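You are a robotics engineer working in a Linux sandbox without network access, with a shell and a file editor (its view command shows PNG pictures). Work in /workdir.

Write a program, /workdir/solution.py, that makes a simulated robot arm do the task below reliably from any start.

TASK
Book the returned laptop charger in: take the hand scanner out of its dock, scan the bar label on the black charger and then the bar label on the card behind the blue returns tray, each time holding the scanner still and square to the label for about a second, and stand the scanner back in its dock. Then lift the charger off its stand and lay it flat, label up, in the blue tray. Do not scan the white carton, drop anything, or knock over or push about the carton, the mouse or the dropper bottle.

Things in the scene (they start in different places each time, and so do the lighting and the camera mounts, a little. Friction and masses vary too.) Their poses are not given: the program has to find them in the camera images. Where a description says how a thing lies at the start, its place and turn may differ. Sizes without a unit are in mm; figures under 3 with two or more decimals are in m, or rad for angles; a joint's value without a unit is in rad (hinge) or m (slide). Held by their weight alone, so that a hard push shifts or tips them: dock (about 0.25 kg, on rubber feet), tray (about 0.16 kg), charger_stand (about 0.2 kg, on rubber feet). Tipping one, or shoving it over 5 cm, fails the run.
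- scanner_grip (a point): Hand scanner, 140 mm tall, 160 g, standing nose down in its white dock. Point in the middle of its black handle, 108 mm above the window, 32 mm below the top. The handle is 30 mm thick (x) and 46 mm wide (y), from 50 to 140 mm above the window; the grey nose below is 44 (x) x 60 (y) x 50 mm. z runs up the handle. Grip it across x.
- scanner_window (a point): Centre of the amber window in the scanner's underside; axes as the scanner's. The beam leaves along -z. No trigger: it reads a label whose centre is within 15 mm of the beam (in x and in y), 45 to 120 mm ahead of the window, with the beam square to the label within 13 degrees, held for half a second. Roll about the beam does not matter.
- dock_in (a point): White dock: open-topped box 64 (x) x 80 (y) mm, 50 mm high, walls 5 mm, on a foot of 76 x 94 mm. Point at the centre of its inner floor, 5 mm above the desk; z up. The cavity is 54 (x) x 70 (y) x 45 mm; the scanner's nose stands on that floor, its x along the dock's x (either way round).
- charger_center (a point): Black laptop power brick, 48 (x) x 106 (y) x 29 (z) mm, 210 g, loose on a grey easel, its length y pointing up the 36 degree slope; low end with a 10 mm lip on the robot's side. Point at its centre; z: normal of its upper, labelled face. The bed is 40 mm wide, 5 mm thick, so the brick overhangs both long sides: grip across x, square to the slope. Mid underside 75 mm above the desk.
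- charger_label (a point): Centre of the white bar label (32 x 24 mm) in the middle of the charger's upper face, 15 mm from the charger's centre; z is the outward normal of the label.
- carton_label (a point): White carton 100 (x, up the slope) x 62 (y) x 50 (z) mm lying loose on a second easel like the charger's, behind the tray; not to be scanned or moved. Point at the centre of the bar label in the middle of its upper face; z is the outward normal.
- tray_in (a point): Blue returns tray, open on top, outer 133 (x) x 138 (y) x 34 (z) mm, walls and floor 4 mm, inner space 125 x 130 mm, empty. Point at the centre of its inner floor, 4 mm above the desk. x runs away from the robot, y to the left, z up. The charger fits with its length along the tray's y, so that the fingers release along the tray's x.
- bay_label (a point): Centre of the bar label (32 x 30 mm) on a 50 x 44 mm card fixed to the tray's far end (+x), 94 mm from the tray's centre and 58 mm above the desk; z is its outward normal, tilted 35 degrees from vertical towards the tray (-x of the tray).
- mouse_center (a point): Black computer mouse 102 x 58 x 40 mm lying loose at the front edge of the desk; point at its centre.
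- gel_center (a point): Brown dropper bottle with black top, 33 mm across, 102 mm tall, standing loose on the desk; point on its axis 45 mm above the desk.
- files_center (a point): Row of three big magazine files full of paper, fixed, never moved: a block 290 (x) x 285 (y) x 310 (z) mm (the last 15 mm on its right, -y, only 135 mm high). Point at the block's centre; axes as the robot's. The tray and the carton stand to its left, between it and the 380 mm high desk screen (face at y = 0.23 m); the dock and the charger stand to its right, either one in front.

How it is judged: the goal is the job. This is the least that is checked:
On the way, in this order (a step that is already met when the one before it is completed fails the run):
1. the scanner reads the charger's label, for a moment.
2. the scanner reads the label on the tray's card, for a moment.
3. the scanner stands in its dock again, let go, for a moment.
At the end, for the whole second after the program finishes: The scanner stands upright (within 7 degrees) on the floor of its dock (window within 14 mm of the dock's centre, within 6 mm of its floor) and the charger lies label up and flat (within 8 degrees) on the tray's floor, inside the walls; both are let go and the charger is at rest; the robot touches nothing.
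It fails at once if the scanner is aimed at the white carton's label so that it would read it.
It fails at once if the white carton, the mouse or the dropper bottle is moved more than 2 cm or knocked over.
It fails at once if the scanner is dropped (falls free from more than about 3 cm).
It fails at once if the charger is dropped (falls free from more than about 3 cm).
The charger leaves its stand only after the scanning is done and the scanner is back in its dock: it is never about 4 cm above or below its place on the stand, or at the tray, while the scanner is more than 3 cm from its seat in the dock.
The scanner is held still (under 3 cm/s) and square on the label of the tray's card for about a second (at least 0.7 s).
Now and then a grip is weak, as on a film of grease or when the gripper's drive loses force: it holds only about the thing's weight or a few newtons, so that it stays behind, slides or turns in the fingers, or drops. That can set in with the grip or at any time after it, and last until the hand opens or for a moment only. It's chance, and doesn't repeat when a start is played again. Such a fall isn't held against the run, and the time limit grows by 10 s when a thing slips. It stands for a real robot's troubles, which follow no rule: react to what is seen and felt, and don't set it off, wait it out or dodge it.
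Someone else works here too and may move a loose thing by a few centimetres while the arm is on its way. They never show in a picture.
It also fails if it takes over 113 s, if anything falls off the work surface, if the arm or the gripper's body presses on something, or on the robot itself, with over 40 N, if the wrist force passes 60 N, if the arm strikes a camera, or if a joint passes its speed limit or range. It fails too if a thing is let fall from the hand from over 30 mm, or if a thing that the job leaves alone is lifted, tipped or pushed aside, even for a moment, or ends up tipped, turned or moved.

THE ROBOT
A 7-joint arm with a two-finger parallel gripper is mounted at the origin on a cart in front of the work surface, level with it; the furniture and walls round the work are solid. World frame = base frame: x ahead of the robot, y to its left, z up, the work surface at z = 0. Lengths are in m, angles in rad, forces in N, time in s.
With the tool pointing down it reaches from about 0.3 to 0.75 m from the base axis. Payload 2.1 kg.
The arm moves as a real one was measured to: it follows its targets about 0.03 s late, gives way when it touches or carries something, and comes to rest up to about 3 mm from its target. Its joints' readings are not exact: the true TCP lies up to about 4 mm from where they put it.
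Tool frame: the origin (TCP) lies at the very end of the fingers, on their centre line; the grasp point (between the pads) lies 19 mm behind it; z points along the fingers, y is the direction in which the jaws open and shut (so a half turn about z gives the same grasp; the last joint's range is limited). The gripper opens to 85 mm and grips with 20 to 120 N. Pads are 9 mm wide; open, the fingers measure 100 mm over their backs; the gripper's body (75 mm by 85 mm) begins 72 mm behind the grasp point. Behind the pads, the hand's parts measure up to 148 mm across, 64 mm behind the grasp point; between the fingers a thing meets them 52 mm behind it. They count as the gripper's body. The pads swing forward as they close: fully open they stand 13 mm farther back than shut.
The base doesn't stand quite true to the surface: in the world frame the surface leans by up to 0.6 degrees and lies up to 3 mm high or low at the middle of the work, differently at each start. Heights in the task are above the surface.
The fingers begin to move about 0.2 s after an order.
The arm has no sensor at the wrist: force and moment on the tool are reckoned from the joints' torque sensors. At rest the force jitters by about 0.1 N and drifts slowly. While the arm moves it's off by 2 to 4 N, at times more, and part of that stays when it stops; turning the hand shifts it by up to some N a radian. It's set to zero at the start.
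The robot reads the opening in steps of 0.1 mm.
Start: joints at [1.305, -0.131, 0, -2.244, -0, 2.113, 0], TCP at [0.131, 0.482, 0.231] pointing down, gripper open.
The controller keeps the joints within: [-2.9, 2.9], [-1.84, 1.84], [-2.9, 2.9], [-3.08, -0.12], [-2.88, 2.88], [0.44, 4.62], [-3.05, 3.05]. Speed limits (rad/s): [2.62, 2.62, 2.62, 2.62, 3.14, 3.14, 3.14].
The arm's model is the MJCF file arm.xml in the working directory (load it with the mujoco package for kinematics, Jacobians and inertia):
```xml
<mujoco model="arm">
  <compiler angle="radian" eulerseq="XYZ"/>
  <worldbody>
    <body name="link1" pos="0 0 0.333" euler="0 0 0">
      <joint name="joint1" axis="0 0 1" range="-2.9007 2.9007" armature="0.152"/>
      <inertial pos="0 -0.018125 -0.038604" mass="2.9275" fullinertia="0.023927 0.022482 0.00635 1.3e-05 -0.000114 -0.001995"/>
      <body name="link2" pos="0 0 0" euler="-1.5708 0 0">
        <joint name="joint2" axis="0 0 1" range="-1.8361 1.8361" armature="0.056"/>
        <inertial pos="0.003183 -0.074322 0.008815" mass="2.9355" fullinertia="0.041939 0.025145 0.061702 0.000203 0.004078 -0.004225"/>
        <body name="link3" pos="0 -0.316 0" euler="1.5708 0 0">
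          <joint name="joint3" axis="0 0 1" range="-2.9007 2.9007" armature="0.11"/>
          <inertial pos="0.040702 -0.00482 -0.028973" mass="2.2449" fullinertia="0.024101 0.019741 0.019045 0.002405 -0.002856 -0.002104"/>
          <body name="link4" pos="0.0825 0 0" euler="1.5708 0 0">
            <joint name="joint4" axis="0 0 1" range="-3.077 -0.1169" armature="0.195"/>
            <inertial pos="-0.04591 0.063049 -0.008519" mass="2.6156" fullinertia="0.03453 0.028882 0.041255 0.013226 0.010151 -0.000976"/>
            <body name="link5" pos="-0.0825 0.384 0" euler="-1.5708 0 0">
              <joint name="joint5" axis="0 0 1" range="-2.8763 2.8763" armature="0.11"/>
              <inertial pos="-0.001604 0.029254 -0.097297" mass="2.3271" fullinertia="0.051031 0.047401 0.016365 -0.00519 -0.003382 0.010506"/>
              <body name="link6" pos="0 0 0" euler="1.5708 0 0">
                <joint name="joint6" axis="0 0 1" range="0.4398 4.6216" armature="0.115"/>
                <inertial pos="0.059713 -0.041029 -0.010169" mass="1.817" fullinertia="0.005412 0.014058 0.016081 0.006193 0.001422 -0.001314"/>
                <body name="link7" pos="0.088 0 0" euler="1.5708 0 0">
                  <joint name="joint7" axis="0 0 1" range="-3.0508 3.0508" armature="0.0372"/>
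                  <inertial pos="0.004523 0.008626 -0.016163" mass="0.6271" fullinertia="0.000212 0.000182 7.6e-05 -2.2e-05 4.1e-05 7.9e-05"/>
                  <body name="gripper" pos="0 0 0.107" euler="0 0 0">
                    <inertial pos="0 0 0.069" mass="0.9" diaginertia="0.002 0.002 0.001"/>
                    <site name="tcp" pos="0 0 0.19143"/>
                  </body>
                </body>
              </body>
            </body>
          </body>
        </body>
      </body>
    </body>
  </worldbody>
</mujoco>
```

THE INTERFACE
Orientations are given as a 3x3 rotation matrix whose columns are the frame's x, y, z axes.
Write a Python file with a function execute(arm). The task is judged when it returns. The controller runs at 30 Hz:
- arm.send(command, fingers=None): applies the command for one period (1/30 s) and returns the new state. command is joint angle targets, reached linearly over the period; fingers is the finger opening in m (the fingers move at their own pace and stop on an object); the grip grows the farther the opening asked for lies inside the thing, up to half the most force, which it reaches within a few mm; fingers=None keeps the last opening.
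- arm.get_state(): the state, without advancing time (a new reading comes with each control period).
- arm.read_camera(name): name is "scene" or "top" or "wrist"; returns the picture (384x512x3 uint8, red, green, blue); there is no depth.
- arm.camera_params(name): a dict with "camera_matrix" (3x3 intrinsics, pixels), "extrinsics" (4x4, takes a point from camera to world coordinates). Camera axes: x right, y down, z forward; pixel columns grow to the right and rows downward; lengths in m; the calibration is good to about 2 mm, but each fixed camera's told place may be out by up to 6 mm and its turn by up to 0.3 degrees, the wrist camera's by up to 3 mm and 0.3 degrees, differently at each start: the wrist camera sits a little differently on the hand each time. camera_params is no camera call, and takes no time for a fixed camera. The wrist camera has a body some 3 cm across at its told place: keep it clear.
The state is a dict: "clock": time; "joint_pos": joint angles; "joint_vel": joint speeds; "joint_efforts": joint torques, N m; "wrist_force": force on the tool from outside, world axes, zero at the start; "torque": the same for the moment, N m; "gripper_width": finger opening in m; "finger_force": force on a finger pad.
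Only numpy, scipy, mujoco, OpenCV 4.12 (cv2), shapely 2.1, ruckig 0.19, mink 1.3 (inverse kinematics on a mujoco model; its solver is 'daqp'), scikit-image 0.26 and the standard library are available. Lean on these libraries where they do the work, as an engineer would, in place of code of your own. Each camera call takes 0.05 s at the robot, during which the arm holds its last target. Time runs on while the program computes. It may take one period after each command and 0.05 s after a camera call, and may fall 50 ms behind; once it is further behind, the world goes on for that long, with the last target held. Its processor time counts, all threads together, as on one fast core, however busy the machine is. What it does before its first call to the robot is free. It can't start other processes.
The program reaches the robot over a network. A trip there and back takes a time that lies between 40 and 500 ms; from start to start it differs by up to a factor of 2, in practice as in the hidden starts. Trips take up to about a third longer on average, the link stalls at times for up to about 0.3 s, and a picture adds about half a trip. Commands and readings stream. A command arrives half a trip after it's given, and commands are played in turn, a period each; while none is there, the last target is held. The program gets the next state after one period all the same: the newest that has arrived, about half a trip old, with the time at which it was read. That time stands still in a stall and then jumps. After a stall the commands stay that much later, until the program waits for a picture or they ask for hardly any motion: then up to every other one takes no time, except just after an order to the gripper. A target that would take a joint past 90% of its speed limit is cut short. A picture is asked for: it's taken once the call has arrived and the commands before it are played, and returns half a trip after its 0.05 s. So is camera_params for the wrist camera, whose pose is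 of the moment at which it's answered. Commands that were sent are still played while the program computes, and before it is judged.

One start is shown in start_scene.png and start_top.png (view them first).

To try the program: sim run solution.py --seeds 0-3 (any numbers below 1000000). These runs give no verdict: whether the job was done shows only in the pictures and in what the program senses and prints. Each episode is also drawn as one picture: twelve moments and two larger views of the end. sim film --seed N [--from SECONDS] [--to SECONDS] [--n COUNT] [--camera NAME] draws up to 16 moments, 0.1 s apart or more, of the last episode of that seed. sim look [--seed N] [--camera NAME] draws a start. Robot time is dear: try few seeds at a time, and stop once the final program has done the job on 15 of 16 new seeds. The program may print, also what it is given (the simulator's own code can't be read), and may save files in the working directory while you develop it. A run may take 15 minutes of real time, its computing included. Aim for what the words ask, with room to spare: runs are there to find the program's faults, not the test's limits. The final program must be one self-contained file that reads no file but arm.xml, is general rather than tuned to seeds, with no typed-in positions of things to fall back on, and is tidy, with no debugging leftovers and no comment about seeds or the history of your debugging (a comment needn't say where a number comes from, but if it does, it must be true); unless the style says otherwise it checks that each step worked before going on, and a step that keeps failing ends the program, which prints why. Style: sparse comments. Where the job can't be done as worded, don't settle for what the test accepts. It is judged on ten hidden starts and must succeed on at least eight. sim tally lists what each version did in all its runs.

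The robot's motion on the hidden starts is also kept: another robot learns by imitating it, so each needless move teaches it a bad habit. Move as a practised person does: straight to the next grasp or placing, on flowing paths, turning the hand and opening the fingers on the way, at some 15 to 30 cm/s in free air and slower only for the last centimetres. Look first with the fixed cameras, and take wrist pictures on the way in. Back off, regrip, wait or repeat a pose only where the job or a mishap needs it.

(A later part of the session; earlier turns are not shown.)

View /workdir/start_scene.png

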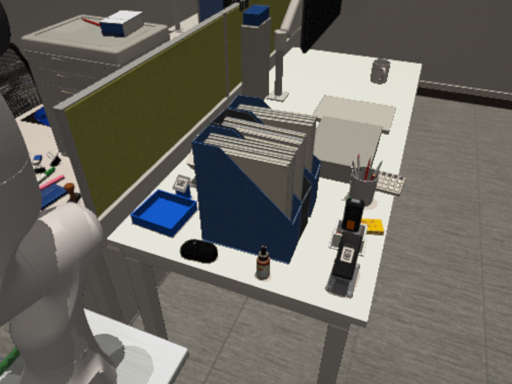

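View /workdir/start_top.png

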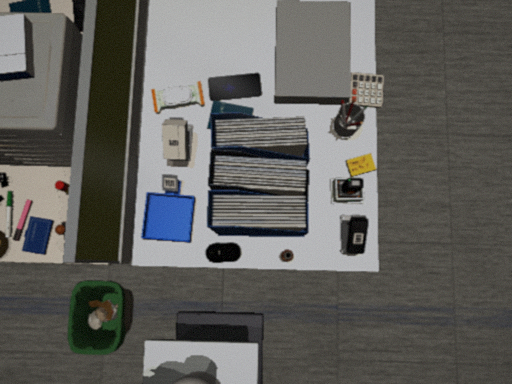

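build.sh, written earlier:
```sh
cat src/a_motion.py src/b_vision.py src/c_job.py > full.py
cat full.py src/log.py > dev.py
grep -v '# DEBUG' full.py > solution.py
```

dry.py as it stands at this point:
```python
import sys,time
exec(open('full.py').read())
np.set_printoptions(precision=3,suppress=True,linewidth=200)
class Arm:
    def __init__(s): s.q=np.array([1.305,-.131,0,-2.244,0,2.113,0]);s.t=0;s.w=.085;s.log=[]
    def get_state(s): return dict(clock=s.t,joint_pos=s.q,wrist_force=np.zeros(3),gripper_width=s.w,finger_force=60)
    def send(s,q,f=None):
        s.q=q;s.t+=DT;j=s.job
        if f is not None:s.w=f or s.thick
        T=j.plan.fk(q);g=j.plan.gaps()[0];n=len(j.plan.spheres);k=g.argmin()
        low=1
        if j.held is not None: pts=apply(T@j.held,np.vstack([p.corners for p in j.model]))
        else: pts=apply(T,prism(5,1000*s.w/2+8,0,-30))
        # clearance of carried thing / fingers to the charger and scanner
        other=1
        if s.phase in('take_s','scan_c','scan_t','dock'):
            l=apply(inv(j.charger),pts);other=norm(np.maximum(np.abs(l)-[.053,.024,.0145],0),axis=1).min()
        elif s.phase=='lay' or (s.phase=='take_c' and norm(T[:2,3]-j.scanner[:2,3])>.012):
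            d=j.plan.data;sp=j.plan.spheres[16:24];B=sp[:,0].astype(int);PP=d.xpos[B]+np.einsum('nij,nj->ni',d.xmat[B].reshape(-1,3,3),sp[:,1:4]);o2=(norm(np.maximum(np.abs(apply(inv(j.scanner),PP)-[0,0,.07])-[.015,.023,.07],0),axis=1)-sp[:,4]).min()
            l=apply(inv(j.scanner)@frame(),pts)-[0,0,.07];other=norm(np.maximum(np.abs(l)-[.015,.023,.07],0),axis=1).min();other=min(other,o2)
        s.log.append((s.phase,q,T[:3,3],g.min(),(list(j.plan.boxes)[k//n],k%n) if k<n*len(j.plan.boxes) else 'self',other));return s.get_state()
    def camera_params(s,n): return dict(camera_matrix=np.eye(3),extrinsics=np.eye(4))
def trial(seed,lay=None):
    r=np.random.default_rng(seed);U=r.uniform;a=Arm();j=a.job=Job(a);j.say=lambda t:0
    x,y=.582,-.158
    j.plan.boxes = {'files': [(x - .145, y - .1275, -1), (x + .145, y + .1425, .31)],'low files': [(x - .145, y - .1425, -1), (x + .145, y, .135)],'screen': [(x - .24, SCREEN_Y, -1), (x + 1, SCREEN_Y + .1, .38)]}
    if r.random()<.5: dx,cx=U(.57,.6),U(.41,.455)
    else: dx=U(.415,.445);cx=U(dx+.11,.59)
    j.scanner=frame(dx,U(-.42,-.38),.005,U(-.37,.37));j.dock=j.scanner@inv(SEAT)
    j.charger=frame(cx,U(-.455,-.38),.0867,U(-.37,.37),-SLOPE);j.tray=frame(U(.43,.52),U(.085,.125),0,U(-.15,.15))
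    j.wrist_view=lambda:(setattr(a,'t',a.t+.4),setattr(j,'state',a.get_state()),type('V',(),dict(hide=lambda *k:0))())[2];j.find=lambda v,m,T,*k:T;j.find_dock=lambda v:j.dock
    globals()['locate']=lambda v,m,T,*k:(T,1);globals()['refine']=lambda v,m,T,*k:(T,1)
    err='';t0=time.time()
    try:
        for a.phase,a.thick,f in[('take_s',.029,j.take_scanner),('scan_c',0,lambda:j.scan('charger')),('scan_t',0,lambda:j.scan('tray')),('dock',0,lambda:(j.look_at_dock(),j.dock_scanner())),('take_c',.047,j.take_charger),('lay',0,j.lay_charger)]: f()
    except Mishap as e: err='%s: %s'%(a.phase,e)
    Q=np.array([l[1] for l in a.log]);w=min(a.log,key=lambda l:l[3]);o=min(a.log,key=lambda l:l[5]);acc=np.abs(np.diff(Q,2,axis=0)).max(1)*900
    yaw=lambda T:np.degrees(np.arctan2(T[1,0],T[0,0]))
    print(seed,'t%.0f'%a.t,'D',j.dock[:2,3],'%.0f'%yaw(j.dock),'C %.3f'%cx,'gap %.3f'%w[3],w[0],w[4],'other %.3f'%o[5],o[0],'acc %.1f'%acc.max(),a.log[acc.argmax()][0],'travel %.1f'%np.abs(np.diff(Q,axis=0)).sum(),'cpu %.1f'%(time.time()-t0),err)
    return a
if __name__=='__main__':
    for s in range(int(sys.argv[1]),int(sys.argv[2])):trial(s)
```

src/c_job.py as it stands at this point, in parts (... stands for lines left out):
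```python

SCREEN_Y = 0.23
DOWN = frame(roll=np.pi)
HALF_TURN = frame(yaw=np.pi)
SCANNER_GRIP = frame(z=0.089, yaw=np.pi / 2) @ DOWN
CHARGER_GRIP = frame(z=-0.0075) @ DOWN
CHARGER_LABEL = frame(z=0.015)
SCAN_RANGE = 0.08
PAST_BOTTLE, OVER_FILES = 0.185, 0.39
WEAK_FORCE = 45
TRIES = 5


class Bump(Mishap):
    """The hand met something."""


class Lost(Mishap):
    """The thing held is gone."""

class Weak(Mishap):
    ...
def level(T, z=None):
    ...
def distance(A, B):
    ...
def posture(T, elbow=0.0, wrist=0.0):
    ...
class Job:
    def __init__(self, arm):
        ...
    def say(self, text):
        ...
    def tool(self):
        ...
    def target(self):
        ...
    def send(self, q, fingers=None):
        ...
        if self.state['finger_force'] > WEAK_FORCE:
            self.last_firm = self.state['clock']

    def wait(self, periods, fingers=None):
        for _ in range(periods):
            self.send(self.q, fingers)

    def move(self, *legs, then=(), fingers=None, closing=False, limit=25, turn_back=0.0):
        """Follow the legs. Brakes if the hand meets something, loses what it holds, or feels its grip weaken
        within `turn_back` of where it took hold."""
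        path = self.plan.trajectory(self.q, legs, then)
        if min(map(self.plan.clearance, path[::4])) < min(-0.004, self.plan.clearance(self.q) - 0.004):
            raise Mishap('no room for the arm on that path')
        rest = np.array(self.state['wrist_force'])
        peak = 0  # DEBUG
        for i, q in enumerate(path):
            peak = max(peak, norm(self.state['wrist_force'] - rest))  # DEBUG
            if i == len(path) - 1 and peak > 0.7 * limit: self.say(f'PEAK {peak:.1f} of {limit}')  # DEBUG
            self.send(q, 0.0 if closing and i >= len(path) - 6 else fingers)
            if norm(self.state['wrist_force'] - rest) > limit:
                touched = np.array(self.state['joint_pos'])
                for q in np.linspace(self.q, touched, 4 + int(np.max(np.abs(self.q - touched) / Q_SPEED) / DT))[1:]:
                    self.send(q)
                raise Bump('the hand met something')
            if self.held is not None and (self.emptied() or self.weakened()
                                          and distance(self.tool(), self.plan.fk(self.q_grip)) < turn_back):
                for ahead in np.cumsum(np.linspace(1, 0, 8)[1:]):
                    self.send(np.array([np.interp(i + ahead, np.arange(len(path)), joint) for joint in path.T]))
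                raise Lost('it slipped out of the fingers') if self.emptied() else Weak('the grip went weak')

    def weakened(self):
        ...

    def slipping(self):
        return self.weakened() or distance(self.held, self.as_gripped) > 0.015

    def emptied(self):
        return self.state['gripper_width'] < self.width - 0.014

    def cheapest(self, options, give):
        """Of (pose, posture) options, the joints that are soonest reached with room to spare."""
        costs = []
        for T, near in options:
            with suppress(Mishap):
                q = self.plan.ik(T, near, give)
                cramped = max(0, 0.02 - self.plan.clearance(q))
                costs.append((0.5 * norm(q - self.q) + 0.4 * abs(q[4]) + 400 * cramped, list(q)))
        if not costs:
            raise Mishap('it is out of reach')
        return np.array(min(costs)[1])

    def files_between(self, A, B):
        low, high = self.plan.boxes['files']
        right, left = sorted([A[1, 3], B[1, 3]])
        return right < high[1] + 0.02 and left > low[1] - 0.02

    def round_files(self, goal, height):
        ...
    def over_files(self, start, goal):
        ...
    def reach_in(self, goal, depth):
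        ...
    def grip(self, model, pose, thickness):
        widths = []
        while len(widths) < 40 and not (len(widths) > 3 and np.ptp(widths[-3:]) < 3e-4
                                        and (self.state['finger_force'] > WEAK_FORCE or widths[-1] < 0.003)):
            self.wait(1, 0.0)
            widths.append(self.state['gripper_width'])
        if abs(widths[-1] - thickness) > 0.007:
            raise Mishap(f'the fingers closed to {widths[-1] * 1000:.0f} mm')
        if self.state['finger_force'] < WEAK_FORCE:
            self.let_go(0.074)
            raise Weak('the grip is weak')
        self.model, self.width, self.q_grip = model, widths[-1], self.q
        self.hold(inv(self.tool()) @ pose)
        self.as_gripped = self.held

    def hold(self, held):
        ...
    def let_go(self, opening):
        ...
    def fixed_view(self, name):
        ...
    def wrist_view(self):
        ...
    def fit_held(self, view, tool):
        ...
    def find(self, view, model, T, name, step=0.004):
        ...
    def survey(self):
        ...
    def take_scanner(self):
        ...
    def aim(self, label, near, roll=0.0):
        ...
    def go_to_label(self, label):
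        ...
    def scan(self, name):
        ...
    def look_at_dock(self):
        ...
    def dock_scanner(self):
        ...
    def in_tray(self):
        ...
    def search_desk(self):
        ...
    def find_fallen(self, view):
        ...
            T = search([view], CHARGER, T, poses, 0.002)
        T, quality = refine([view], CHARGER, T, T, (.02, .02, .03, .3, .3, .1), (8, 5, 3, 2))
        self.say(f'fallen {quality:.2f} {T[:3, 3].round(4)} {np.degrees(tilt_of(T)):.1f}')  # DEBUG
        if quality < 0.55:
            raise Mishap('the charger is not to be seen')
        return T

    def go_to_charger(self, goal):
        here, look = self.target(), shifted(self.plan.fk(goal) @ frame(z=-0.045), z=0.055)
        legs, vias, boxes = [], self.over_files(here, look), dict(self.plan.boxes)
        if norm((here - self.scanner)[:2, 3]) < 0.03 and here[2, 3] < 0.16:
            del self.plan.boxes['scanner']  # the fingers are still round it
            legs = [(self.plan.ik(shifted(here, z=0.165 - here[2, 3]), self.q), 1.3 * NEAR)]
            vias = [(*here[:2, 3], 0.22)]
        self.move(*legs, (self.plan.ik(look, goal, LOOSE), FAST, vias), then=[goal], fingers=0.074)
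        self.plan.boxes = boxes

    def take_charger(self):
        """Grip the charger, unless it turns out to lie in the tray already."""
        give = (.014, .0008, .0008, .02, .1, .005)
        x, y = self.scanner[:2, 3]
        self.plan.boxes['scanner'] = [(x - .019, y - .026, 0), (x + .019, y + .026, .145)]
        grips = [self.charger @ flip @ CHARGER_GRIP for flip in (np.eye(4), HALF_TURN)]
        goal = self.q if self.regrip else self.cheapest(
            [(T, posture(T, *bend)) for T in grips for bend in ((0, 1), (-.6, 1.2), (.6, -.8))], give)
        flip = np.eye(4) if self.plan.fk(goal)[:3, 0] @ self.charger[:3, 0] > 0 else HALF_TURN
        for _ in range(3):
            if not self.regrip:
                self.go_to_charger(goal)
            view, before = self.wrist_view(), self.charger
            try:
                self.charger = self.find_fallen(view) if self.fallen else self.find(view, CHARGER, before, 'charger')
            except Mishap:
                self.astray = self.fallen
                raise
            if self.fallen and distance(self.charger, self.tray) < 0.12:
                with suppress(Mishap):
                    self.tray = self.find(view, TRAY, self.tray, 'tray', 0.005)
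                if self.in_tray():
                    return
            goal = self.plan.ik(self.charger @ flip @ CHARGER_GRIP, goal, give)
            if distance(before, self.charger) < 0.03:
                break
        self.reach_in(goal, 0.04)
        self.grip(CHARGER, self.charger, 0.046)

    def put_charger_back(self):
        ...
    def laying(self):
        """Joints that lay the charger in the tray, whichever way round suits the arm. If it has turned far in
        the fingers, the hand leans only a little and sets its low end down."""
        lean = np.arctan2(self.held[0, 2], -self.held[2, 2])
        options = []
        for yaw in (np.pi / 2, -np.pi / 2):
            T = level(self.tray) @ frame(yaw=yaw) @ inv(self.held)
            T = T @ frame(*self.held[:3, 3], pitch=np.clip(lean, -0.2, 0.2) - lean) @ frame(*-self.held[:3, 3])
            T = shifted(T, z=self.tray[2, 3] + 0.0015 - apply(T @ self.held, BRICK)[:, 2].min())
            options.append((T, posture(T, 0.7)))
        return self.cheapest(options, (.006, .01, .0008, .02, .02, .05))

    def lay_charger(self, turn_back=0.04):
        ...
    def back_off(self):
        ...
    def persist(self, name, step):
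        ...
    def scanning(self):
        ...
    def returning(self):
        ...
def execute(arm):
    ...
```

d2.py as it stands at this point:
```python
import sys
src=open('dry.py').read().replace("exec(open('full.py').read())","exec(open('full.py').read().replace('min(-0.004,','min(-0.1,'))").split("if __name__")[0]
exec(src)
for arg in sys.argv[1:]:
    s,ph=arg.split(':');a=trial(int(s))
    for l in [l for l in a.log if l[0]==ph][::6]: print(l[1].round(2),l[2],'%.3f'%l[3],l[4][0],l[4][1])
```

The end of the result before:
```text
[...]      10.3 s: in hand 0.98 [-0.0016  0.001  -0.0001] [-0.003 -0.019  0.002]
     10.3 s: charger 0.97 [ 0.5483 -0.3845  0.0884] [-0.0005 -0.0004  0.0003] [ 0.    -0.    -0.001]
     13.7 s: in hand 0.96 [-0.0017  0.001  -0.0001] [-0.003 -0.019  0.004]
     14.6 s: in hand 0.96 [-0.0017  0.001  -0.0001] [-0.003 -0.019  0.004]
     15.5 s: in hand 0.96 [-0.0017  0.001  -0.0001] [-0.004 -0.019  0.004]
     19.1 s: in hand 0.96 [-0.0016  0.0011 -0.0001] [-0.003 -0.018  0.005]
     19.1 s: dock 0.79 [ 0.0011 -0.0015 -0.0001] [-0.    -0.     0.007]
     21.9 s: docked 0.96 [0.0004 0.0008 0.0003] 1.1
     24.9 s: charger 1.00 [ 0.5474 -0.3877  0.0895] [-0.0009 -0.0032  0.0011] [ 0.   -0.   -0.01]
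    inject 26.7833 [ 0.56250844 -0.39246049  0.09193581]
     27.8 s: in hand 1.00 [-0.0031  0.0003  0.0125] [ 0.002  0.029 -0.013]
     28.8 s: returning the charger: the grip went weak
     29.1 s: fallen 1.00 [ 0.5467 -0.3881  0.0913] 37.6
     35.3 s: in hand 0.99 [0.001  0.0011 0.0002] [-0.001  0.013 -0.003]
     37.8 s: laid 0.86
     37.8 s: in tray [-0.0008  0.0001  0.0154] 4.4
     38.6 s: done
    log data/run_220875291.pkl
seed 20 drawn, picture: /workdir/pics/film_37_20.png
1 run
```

```bash
cd /workdir; python - <<'E'
s=open('dry.py').read()
s=s.replace("dx,cx=U(.57,.6),U(.41,.455)","cx=U(.41,.46);dx=U(cx+.125,.6)").replace("dx=U(.415,.445);cx=U(dx+.11,.59)","dx=U(.41,.48);cx=U(dx+.11,.615)").replace("U(-.42,-.38),.005,U(-.37,.37)","U(-.44,-.375),.005,U(-.42,.42)").replace("U(-.455,-.38),.0867,U(-.37,.37)","U(-.46,-.365),.0867,U(-.42,.42)").replace("U(.43,.52),U(.085,.125)","U(.42,.56),U(.07,.145)")
s=s.replace("'C %.3f'%cx","'C',C0[:2,3],'%.0f'%yaw(C0),'T',j.tray[:2,3]").replace("    err='';","    C0=j.charger;err='';").replace("x,y=.582,-.158","x,y=.582+U(-.008,.008),-.158+U(-.008,.008)")
open('dry.py','w').write(s)
E
export OMP_NUM_THREADS=1; for i in 0 1 2 3; do python dry.py ${i}00 ${i}60 > dr$i.txt & done; wait; cat dr?.txt | sed 's/np.int64//' > dr.txt; wc -l dr.txt; grep -c ': ' dr.txt; grep ': ' dr.txt; grep -v ': ' dr.txt | grep 'gap -\|gap 0.00[0-5]\|other 0.00\|other -'; awk '{for(i=1;i<NF;i++)if($i=="travel")print $(i+1)}' dr.txt | sort -n | tail -5
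```

```text
240 dr.txt
5
14 t20 D [ 0.47  -0.404] 13 C [ 0.603 -0.392] -2 T [0.5   0.126] gap 0.017 scan_t ('files', (27)) other 0.046 dock acc 6.0 scan_c travel 28.6 cpu 0.4 take_c: no room for the arm on that path
151 t20 D [ 0.458 -0.409] -24 C [ 0.59  -0.374] -3 T [0.486 0.073] gap 0.013 scan_t ('files', (27)) other 0.046 dock acc 6.2 scan_c travel 25.6 cpu 0.4 take_c: no room for the arm on that path
255 t22 D [ 0.451 -0.397] -17 C [ 0.593 -0.37 ] -14 T [0.504 0.117] gap 0.008 scan_t ('files', (27)) other 0.034 take_c acc 6.1 scan_c travel 29.2 cpu 0.5 take_c: no room for the arm on that path
328 t20 D [ 0.457 -0.398] -2 C [ 0.606 -0.374] 1 T [0.488 0.097] gap 0.015 scan_t ('files', (27)) other 0.062 dock acc 6.2 scan_c travel 27.1 cpu 0.4 take_c: no room for the arm on that path
337 t20 D [ 0.474 -0.398] 18 C [ 0.603 -0.376] -20 T [0.443 0.082] gap 0.012 scan_t ('files', (27)) other 0.041 dock acc 5.4 dock travel 25.6 cpu 0.4 take_c: it is out of reach
9 t33 D [ 0.464 -0.381] 17 C [ 0.603 -0.373] -23 T [0.481 0.106] gap 0.005 take_c ('files', (15)) other 0.034 take_c acc 6.7 lay travel 58.2 cpu 0.7 
35 t34 D [ 0.476 -0.44 ] -2 C [ 0.589 -0.374] 15 T [0.547 0.131] gap 0.000 take_c ('files', (17)) other 0.035 take_c acc 6.6 take_c travel 60.9 cpu 0.6 
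107 t33 D [ 0.461 -0.435] -4 C [ 0.593 -0.366] -16 T [0.534 0.087] gap -0.004 take_c ('files', (13)) other 0.034 take_c acc 10.5 take_c travel 57.9 cpu 0.8 
111 t33 D [ 0.456 -0.433] 14 C [ 0.604 -0.368] -12 T [0.448 0.095] gap 0.004 take_c ('files', (22)) other 0.034 take_c acc 10.7 take_c travel 60.7 cpu 0.8 
126 t36 D [ 0.586 -0.433] 15 C [ 0.459 -0.371] 1 T [0.438 0.128] gap 0.002 take_c ('files', (17)) other 0.037 dock acc 7.3 lay travel 72.8 cpu 0.8 
224 t32 D [ 0.418 -0.399] -12 C [ 0.597 -0.372] -7 T [0.446 0.088] gap 0.003 take_c ('files', (13)) other 0.031 take_c acc 10.6 take_c travel 55.6 cpu 0.8 
62.0
64.0
65.9
66.4
72.8
```

```bash
cd /workdir; export OMP_NUM_THREADS=1; python d2.py 14:take_c 328:take_c 35:take_c 126:take_c 255:take_c| sed 's/np.int64//'
```

```text
14 t35 D [ 0.47  -0.404] 13 C [ 0.603 -0.392] -2 T [0.5   0.126] gap -0.011 take_c ('files', (23)) other 0.030 take_c acc 6.7 lay travel 62.5 cpu 0.7 
[-0.72  0.4   0.01 -1.92  0.01  2.3  -2.51] [ 0.47  -0.404  0.093] 0.028 files 12
[-0.74  0.39  0.03 -1.92 -0.    2.29 -2.5 ] [ 0.47  -0.404  0.097] 0.032 files 12
[-0.84  0.36  0.13 -1.9  -0.04  2.25 -2.48] [ 0.471 -0.404  0.119] 0.040 files 17
[-0.98  0.33  0.28 -1.88 -0.09  2.18 -2.43] [ 0.471 -0.404  0.149] 0.056 files 17
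[-1.12  0.3   0.43 -1.88 -0.1   2.17 -2.26] [ 0.472 -0.404  0.172] 0.080 files 18
[-1.24  0.28  0.54 -1.92 -0.06  2.21 -2.  ] [ 0.477 -0.403  0.184] 0.080 files 20
[-1.34  0.26  0.63 -1.96  0.01  2.28 -1.75] [ 0.485 -0.402  0.19 ] 0.070 files 22
[-1.43  0.24  0.71 -2.02  0.1   2.36 -1.51] [ 0.493 -0.401  0.194] 0.055 files 22
[-1.53  0.23  0.8  -2.07  0.21  2.46 -1.3 ] [ 0.502 -0.399  0.196] 0.045 files 22
[-1.62  0.23  0.89 -2.13  0.35  2.57 -1.12] [ 0.511 -0.397  0.197] 0.040 files 22
[-1.7   0.23  0.98 -2.19  0.52  2.68 -0.97] [ 0.52  -0.397  0.197] 0.039 files 22
[-1.77  0.26  1.07 -2.23  0.71  2.8  -0.85] [ 0.528 -0.397  0.197] 0.042 files 22
[-1.82  0.31  1.16 -2.26  0.91  2.92 -0.75] [ 0.536 -0.398  0.196] 0.049 files 23
[-1.85  0.39  1.24 -2.26  1.11  3.05 -0.66] [ 0.541 -0.401  0.195] 0.024 files 23
[-1.86  0.49  1.31 -2.23  1.32  3.18 -0.58] [ 0.545 -0.404  0.194] -0.001 files 23
[-1.83  0.59  1.36 -2.15  1.51  3.33 -0.5 ] [ 0.552 -0.408  0.199] -0.008 files 23
[-1.79  0.71  1.4  -2.05  1.69  3.48 -0.43] [ 0.559 -0.408  0.202] 0.016 files 23
[-1.72  0.84  1.41 -1.89  1.86  3.65 -0.37] [ 0.565 -0.406  0.198] 0.041 files 21
[-1.61  0.97  1.42 -1.67  2.01  3.84 -0.31] [ 0.573 -0.401  0.191] 0.033 files 21
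[-1.49  1.09  1.41 -1.42  2.13  4.01 -0.26] [ 0.584 -0.396  0.185] 0.032 files 21
[-1.43  1.15  1.4  -1.29  2.18  4.08 -0.23] [ 0.59  -0.392  0.18 ] 0.032 files 21
[-1.42  1.15  1.4  -1.28  2.18  4.09 -0.23] [ 0.591 -0.392  0.18 ] 0.032 files 21
[-1.42  1.15  1.4  -1.29  2.18  4.08 -0.22] [ 0.591 -0.392  0.176] 0.032 files 21
[-1.41  1.16  1.37 -1.3   2.16  4.06 -0.2 ] [ 0.592 -0.392  0.159] 0.032 files 21
[-1.4   1.17  1.34 -1.32  2.13  4.03 -0.17] [ 0.594 -0.392  0.136] 0.030 files 17
[-1.37  1.19  1.31 -1.31  2.1   4.   -0.16] [ 0.6   -0.393  0.114] 0.028 files 17
[-1.33  1.23  1.29 -1.27  2.08  3.99 -0.16] [ 0.61  -0.393  0.097] 0.027 low files 21
[-1.31  1.24  1.28 -1.24  2.07  3.99 -0.16] [ 0.615 -0.392  0.089] 0.022 low files 21
[-1.31  1.25  1.28 -1.24  2.07  3.99 -0.16] [ 0.616 -0.392  0.087] 0.021 low files 21
328 t34 D [ 0.457 -0.398] -2 C [ 0.606 -0.374] 1 T [0.488 0.097] gap -0.010 take_c ('files', (23)) other 0.038 take_c acc 6.7 lay travel 61.2 cpu 0.7 
[-0.77  0.35  0.05 -1.99 -0.01  2.34 -2.25] [ 0.457 -0.398  0.093] 0.027 files 12
[-0.79  0.35  0.07 -1.99 -0.02  2.33 -2.24] [ 0.457 -0.398  0.097] 0.031 files 12
[-0.88  0.32  0.17 -1.97 -0.06  2.28 -2.22] [ 0.457 -0.398  0.119] 0.044 files 17
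[-1.02  0.29  0.32 -1.95 -0.1   2.21 -2.17] [ 0.458 -0.398  0.149] 0.060 files 17
[-1.18  0.26  0.48 -1.95 -0.09  2.19 -2.02] [ 0.46  -0.397  0.173] 0.073 files 20
[-1.33  0.23  0.62 -1.98 -0.02  2.24 -1.78] [ 0.467 -0.396  0.186] 0.071 files 22
[-1.46  0.22  0.73 -2.03  0.07  2.32 -1.56] [ 0.477 -0.394  0.193] 0.054 files 22
[-1.58  0.2   0.84 -2.09  0.2   2.42 -1.37] [ 0.487 -0.391  0.196] 0.041 files 22
[-1.7   0.2   0.96 -2.16  0.37  2.54 -1.22] [ 0.498 -0.389  0.198] 0.034 files 22
[-1.81  0.21  1.08 -2.23  0.58  2.67 -1.11] [ 0.51  -0.389  0.199] 0.031 files 22
[-1.89  0.25  1.2  -2.28  0.81  2.82 -1.04] [ 0.521 -0.389  0.198] 0.032 files 22
[-1.93  0.33  1.3  -2.3   1.05  2.99 -0.98] [ 0.529 -0.391  0.198] 0.037 files 22
[-1.94  0.44  1.38 -2.29  1.29  3.16 -0.94] [ 0.532 -0.394  0.198] 0.034 files 23
[-1.92  0.56  1.44 -2.22  1.5   3.33 -0.89] [ 0.535 -0.395  0.2  ] 0.009 files 23
[-1.87  0.68  1.47 -2.11  1.7   3.49 -0.82] [ 0.543 -0.397  0.209] -0.005 files 23
[-1.79  0.8   1.48 -1.96  1.87  3.65 -0.75] [ 0.551 -0.393  0.21 ] 0.022 files 23
[-1.68  0.92  1.45 -1.76  2.02  3.82 -0.69] [ 0.559 -0.39   0.201] 0.034 files 21
[-1.54  1.03  1.41 -1.51  2.16  3.98 -0.61] [ 0.569 -0.386  0.192] 0.029 files 21
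[-1.4   1.11  1.35 -1.25  2.29  4.11 -0.5 ] [ 0.584 -0.382  0.186] 0.027 files 21
[-1.31  1.14  1.3  -1.09  2.36  4.17 -0.41] [ 0.595 -0.377  0.183] 0.025 files 21
[-1.29  1.15  1.29 -1.07  2.37  4.18 -0.4 ] [ 0.598 -0.376  0.182] 0.024 files 21
[-1.29  1.15  1.29 -1.08  2.37  4.18 -0.4 ] [ 0.598 -0.376  0.18 ] 0.024 files 21
[-1.29  1.14  1.25 -1.11  2.37  4.14 -0.38] [ 0.599 -0.376  0.166] 0.022 files 21
[-1.28  1.12  1.2  -1.16  2.36  4.08 -0.36] [ 0.601 -0.377  0.143] 0.020 files 21
[-1.25  1.12  1.15 -1.17  2.36  4.03 -0.35] [ 0.606 -0.377  0.12 ] 0.019 files 21
[-1.21  1.15  1.11 -1.14  2.36  4.01 -0.35] [ 0.615 -0.376  0.101] 0.017 files 21
[-1.19  1.16  1.09 -1.11  2.37  4.   -0.36] [ 0.62  -0.375  0.091] 0.015 low files 21
[-1.18  1.17  1.08 -1.1   2.37  4.   -0.36] [ 0.622 -0.375  0.089] 0.014 low files 21
[-1.18  1.17  1.08 -1.1   2.37  4.   -0.36] [ 0.622 -0.375  0.089] 0.014 low files 21
35 t34 D [ 0.476 -0.44 ] -2 C [ 0.589 -0.374] 15 T [0.547 0.131] gap 0.000 take_c ('files', (17)) other 0.035 take_c acc 6.6 take_c travel 60.9 cpu 0.6 
[-0.76  0.47  0.01 -1.81 -0.    2.27 -2.28] [ 0.476 -0.44   0.093] 0.036 files 12
[-0.76  0.46  0.02 -1.81 -0.01  2.26 -2.28] [ 0.476 -0.44   0.098] 0.040 files 12
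[-0.8   0.43  0.05 -1.79 -0.02  2.22 -2.27] [ 0.477 -0.44   0.119] 0.060 files 12
[-0.85  0.38  0.11 -1.78 -0.04  2.17 -2.26] [ 0.477 -0.44   0.151] 0.088 files 12
[-0.93  0.28  0.21 -1.9  -0.12  2.3  -2.27] [ 0.483 -0.438  0.18 ] 0.086 files 17
[-0.97  0.17  0.27 -2.12 -0.33  2.61 -2.23] [ 0.496 -0.437  0.195] 0.051 files 17
[-0.97  0.12  0.24 -2.26 -0.66  2.95 -2.14] [ 0.513 -0.436  0.205] 0.024 files 17
[-0.97  0.17  0.13 -2.29 -1.03  3.26 -2.06] [ 0.528 -0.428  0.207] 0.001 files 17
[-0.95  0.29  0.01 -2.17 -1.4   3.54 -1.96] [ 0.542 -0.414  0.203] 0.016 files 17
[-0.88  0.44 -0.12 -1.92 -1.74  3.79 -1.84] [ 0.552 -0.402  0.199] 0.035 files 21
[-0.8   0.6  -0.21 -1.61 -1.99  4.01 -1.72] [ 0.559 -0.394  0.192] 0.038 files 21
[-0.73  0.75 -0.27 -1.3  -2.15  4.17 -1.63] [ 0.569 -0.386  0.186] 0.039 files 21
[-0.7   0.84 -0.3  -1.13 -2.21  4.26 -1.58] [ 0.578 -0.379  0.182] 0.036 files 21
[-0.69  0.86 -0.31 -1.1  -2.22  4.27 -1.58] [ 0.579 -0.377  0.181] 0.035 files 21
[-0.69  0.86 -0.31 -1.1  -2.22  4.27 -1.57] [ 0.579 -0.377  0.179] 0.035 files 21
[-0.67  0.88 -0.32 -1.1  -2.22  4.25 -1.56] [ 0.581 -0.377  0.164] 0.034 files 21
[-0.65  0.91 -0.35 -1.1  -2.21  4.23 -1.54] [ 0.583 -0.377  0.141] 0.032 files 21
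[-0.63  0.96 -0.37 -1.07 -2.2   4.21 -1.52] [ 0.588 -0.375  0.119] 0.030 files 21
[-0.61  1.   -0.38 -1.04 -2.18  4.2  -1.52] [ 0.598 -0.372  0.101] 0.027 files 21
[-0.61  1.03 -0.39 -1.02 -2.16  4.2  -1.51] [ 0.603 -0.371  0.091] 0.020 low files 21
[-0.6   1.04 -0.39 -1.01 -2.16  4.2  -1.51] [ 0.604 -0.37   0.089] 0.019 low files 21
[-0.6   1.04 -0.39 -1.01 -2.16  4.2  -1.51] [ 0.604 -0.37   0.089] 0.019 low files 21
126 t36 D [ 0.586 -0.433] 15 C [ 0.459 -0.371] 1 T [0.438 0.128] gap 0.002 take_c ('files', (17)) other 0.037 dock acc 7.3 lay travel 72.8 cpu 0.8 
[-0.66  0.72  0.03 -1.39 -0.02  2.1  -2.47] [ 0.586 -0.433  0.093] 0.037 files 12
[-0.67  0.71  0.04 -1.39 -0.03  2.1  -2.46] [ 0.586 -0.433  0.098] 0.041 files 12
[-0.7   0.69  0.09 -1.37 -0.06  2.05 -2.44] [ 0.586 -0.433  0.119] 0.061 files 12
[-0.77  0.65  0.18 -1.36 -0.11  2.01 -2.43] [ 0.585 -0.433  0.151] 0.084 files 17
[-0.92  0.54  0.32 -1.5  -0.14  2.08 -2.45] [ 0.575 -0.431  0.182] 0.098 files 17
[-1.09  0.37  0.47 -1.8  -0.2   2.32 -2.5 ] [ 0.552 -0.424  0.195] 0.084 files 17
[-1.22  0.22  0.57 -2.09 -0.35  2.64 -2.5 ] [ 0.527 -0.422  0.195] 0.046 files 17
[-1.32  0.14  0.57 -2.31 -0.65  2.99 -2.46] [ 0.506 -0.423  0.192] 0.008 files 17
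[-1.39  0.15  0.5  -2.4  -1.01  3.3  -2.41] [ 0.49  -0.412  0.185] 0.032 files 17
[-1.41  0.22  0.39 -2.37 -1.39  3.53 -2.33] [ 0.475 -0.396  0.181] 0.026 files 21
[-1.4   0.3   0.28 -2.25 -1.75  3.72 -2.24] [ 0.45  -0.381  0.173] 0.031 files 21
[-1.37  0.35  0.21 -2.15 -1.97  3.82 -2.19] [ 0.426 -0.373  0.163] 0.048 low files 24
[-1.37  0.35  0.2  -2.14 -2.    3.83 -2.19] [ 0.422 -0.372  0.161] 0.048 low files 24
[-1.36  0.36  0.2  -2.14 -2.    3.83 -2.19] [ 0.422 -0.372  0.159] 0.047 low files 24
[-1.35  0.39  0.19 -2.13 -1.99  3.82 -2.19] [ 0.424 -0.372  0.145] 0.040 low files 24
[-1.32  0.43  0.17 -2.12 -1.98  3.79 -2.2 ] [ 0.426 -0.372  0.121] 0.034 low files 24
[-1.29  0.48  0.16 -2.1  -1.96  3.76 -2.21] [ 0.432 -0.372  0.1  ] 0.033 low files 24
[-1.27  0.53  0.16 -2.09 -1.92  3.74 -2.24] [ 0.444 -0.371  0.083] 0.028 low files 21
[-1.26  0.55  0.15 -2.08 -1.89  3.73 -2.27] [ 0.451 -0.371  0.074] 0.021 low files 21
[-1.25  0.56  0.15 -2.08 -1.89  3.73 -2.27] [ 0.452 -0.371  0.073] 0.020 low files 21
[-1.25  0.56  0.15 -2.08 -1.89  3.73 -2.27] [ 0.452 -0.371  0.073] 0.020 low files 21
255 t33 D [ 0.451 -0.397] -17 C [ 0.593 -0.37 ] -14 T [0.504 0.117] gap -0.005 take_c ('files', (13)) other 0.034 take_c acc 10.5 take_c travel 58.8 cpu 0.7 
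[-0.83  0.34  0.1  -2.01 -0.04  2.35 -1.96] [ 0.451 -0.397  0.093] 0.027 files 12
[-0.83  0.33  0.11 -2.01 -0.04  2.34 -1.96] [ 0.451 -0.397  0.098] 0.032 files 12
[-0.84  0.3   0.12 -2.   -0.04  2.29 -1.96] [ 0.451 -0.397  0.119] 0.053 files 12
[-0.86  0.25  0.14 -1.98 -0.03  2.23 -1.96] [ 0.452 -0.397  0.151] 0.070 files 18
[-0.9   0.2   0.17 -1.98  0.09  2.24 -1.92] [ 0.468 -0.393  0.181] 0.070 files 20
[-0.93  0.18  0.19 -2.03  0.31  2.35 -1.84] [ 0.501 -0.386  0.195] 0.051 files 22
[-0.94  0.19  0.22 -2.07  0.55  2.49 -1.75] [ 0.536 -0.381  0.195] 0.037 files 22
[-0.92  0.23  0.25 -2.08  0.77  2.62 -1.65] [ 0.569 -0.377  0.189] 0.024 files 22
[-0.9   0.25  0.27 -2.09  0.87  2.69 -1.6 ] [ 0.585 -0.373  0.184] 0.018 files 22
[-0.9   0.25  0.27 -2.09  0.88  2.69 -1.6 ] [ 0.586 -0.373  0.183] 0.017 files 22
[-0.91  0.26  0.29 -2.09  0.85  2.71 -1.55] [ 0.586 -0.373  0.18 ] 0.016 files 22
[-0.99  0.3   0.39 -2.1   0.77  2.8  -1.39] [ 0.587 -0.374  0.163] 0.014 files 22
[-1.15  0.39  0.62 -2.1   0.83  2.98 -1.43] [ 0.611 -0.377  0.154] 0.012 files 13
[-1.26  0.58  0.85 -2.    1.06  3.24 -1.76] [ 0.648 -0.393  0.159] -0.005 files 13
[-1.34  0.78  1.06 -1.87  1.32  3.52 -2.14] [ 0.651 -0.409  0.156] 0.008 files 13
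[-1.42  0.98  1.28 -1.74  1.57  3.79 -2.51] [ 0.624 -0.404  0.145] 0.013 files 16
[-1.45  1.16  1.43 -1.58  1.76  4.02 -2.79] [ 0.596 -0.385  0.138] 0.015 files 22
[-1.4   1.22  1.43 -1.48  1.81  4.09 -2.83] [ 0.593 -0.377  0.119] 0.011 files 22
[-1.36  1.23  1.38 -1.45  1.8   4.07 -2.82] [ 0.602 -0.377  0.101] 0.011 files 22
[-1.33  1.23  1.35 -1.44  1.8   4.04 -2.81] [ 0.607 -0.376  0.091] 0.010 files 22
[-1.33  1.23  1.35 -1.44  1.8   4.04 -2.81] [ 0.608 -0.376  0.089] 0.010 files 22
[-1.33  1.23  1.35 -1.44  1.8   4.04 -2.81] [ 0.608 -0.376  0.089] 0.010 files 22
```

```bash
cd /workdir; python - <<'E'
s=open('src/c_job.py').read()
def R(a,b):
    global s
    assert s.count(a)==1,a
    s=s.replace(a,b)
a=s.index("    def cheapest");b=s.index("    def files_between")
s=s[:a]+'''    def cheapest(self, options, give):
        """Cost and joints of the (pose, posture) option that is soonest reached, uncramped and with a plain wrist."""
        costs = [(np.inf, None)]
        for T, near in options:
            with suppress(Mishap):
                q = self.plan.ik(T, near, give)
                cramped = max(0, 0.02 - self.plan.clearance(q))
                costs.append((0.5 * norm(q - self.q) + 0.4 * abs(q[4]) + 2 * max(0, q[5] - 3.3) + 400 * cramped, q))
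        return min(costs, key=lambda cost: cost[0])

'''+s[b:]
R('''        return self.cheapest(options, (.006, .01, .0008, .02, .02, .05))''','''        goal = self.cheapest(options, (.006, .01, .0008, .02, .02, .05))[1]
        if goal is None:
            raise Mishap('the tray is out of reach')
        return goal''')
a=s.index("        give = (.014");b=s.index("        flip = np.eye(4) if")
s=s[:a]+'''        x, y = self.scanner[:2, 3]
        self.plan.boxes['scanner'] = [(x - .019, y - .026, 0), (x + .019, y + .026, .145)]
        goal, give = (self.q, LEANING) if self.regrip else self.charger_grip()
'''+s[b:]
R('''    def go_to_charger(''','''    def charger_grip(self):
        """Joints that grip the charger and the give they use: the hand leans aside only if the files crowd it."""
        grips = [self.charger @ flip @ CHARGER_GRIP for flip in (np.eye(4), HALF_TURN)]
        options = [(T, posture(T, *bend)) for T in grips for bend in ((0, 1), (-.6, 1.2), (.6, .3), (.6, -.8))]
        cost, goal = self.cheapest(options, SQUARE)
        if cost > 2.8:
            leaning_cost, leaning = self.cheapest(options, LEANING)
            if leaning_cost < cost - 0.3:
                return leaning, LEANING
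        if goal is None:
            raise Mishap('the charger is out of reach')
        return goal, SQUARE

    def go_to_charger(''')
R("SCAN_RANGE = 0.08","SQUARE, LEANING = (.014, .0008, .0008, .02, .1, .005), (.014, .0008, .0008, .08, .1, .005)\nSCAN_RANGE = 0.08")
R('''        self.move(*legs, (self.plan.ik(look, goal, LOOSE), FAST, vias), then=[goal], fingers=0.074)
''','''        q = self.plan.ik(look, goal, LOOSE)
        try:
            self.move(*legs, (q, FAST, vias), then=[goal], fingers=0.074)
        except Blocked:
            wide = [(T[0, 3], T[1, 3] - 0.04, 0.3) for T in (here, look)]
            self.move(*legs, (q, FAST, wide), then=[goal], fingers=0.074)
''')
R("raise Mishap('no room","raise Blocked('no room")
R("class Bump(","class Blocked(Mishap):\n    \"\"\"The planned path is not clear.\"\"\"\n\n\nclass Bump(")
R("min(-0.004, self.plan.clearance(self.q) - 0.004)","min(least, self.plan.clearance(self.q) - 0.004)")
R("limit=25, turn_back=0.0):","limit=25, turn_back=0.0, least=-0.004):")
R("(q, FAST, vias), then=[goal], fingers=0.074)","(q, FAST, vias), then=[goal], fingers=0.074, least=0.008)")
R('''        self.hold(inv(self.tool()) @ pose)
''','''        # The pads have turned the thing square to themselves.
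        held, across = inv(self.tool()) @ pose, 0 if model is SCANNER else 1
        square = Rotation.align_vectors((0, np.sign(held[1, across]), 0), held[:3, across])[0].as_matrix()
        held[:3, :3] = square @ held[:3, :3]
        self.hold(held)
''')
open('src/c_job.py','w').write(s)
E
sh build.sh; sed -i "s/min(-0.004,','min(-0.1,/least=-0.004','least=-0.1/" d2.py
export OMP_NUM_THREADS=1; for i in 0 1 2 3; do python dry.py ${i}00 ${i}60 > dr$i.txt & done; wait; cat dr?.txt | sed 's/np.int64//' > dr.txt; wc -l dr.txt; grep -c ': ' dr.txt; grep ': ' dr.txt; grep -v ': ' dr.txt | grep 'gap -\|gap 0.00[0-5]\|other 0.00\|other -'; awk '{for(i=1;i<NF;i++)if($i=="travel")print $(i+1)}' dr.txt | sort -n | sed -n '120p;215p;236,240p'; grep -o 'cpu ...' dr.txt | sort | uniq -c
```

```text
240 dr.txt
0
111 t32 D [ 0.456 -0.433] 14 C [ 0.604 -0.368] -12 T [0.448 0.095] gap 0.005 take_c ('low files', (22)) other 0.038 take_c acc 8.3 lay travel 52.3 cpu 0.9 
49.1
55.8
60.8
61.3
61.9
62.0
62.1
      8 cpu 0.4
     89 cpu 0.5
     86 cpu 0.6
     25 cpu 0.7
     19 cpu 0.8
     12 cpu 0.9
      1 cpu 1.1
```

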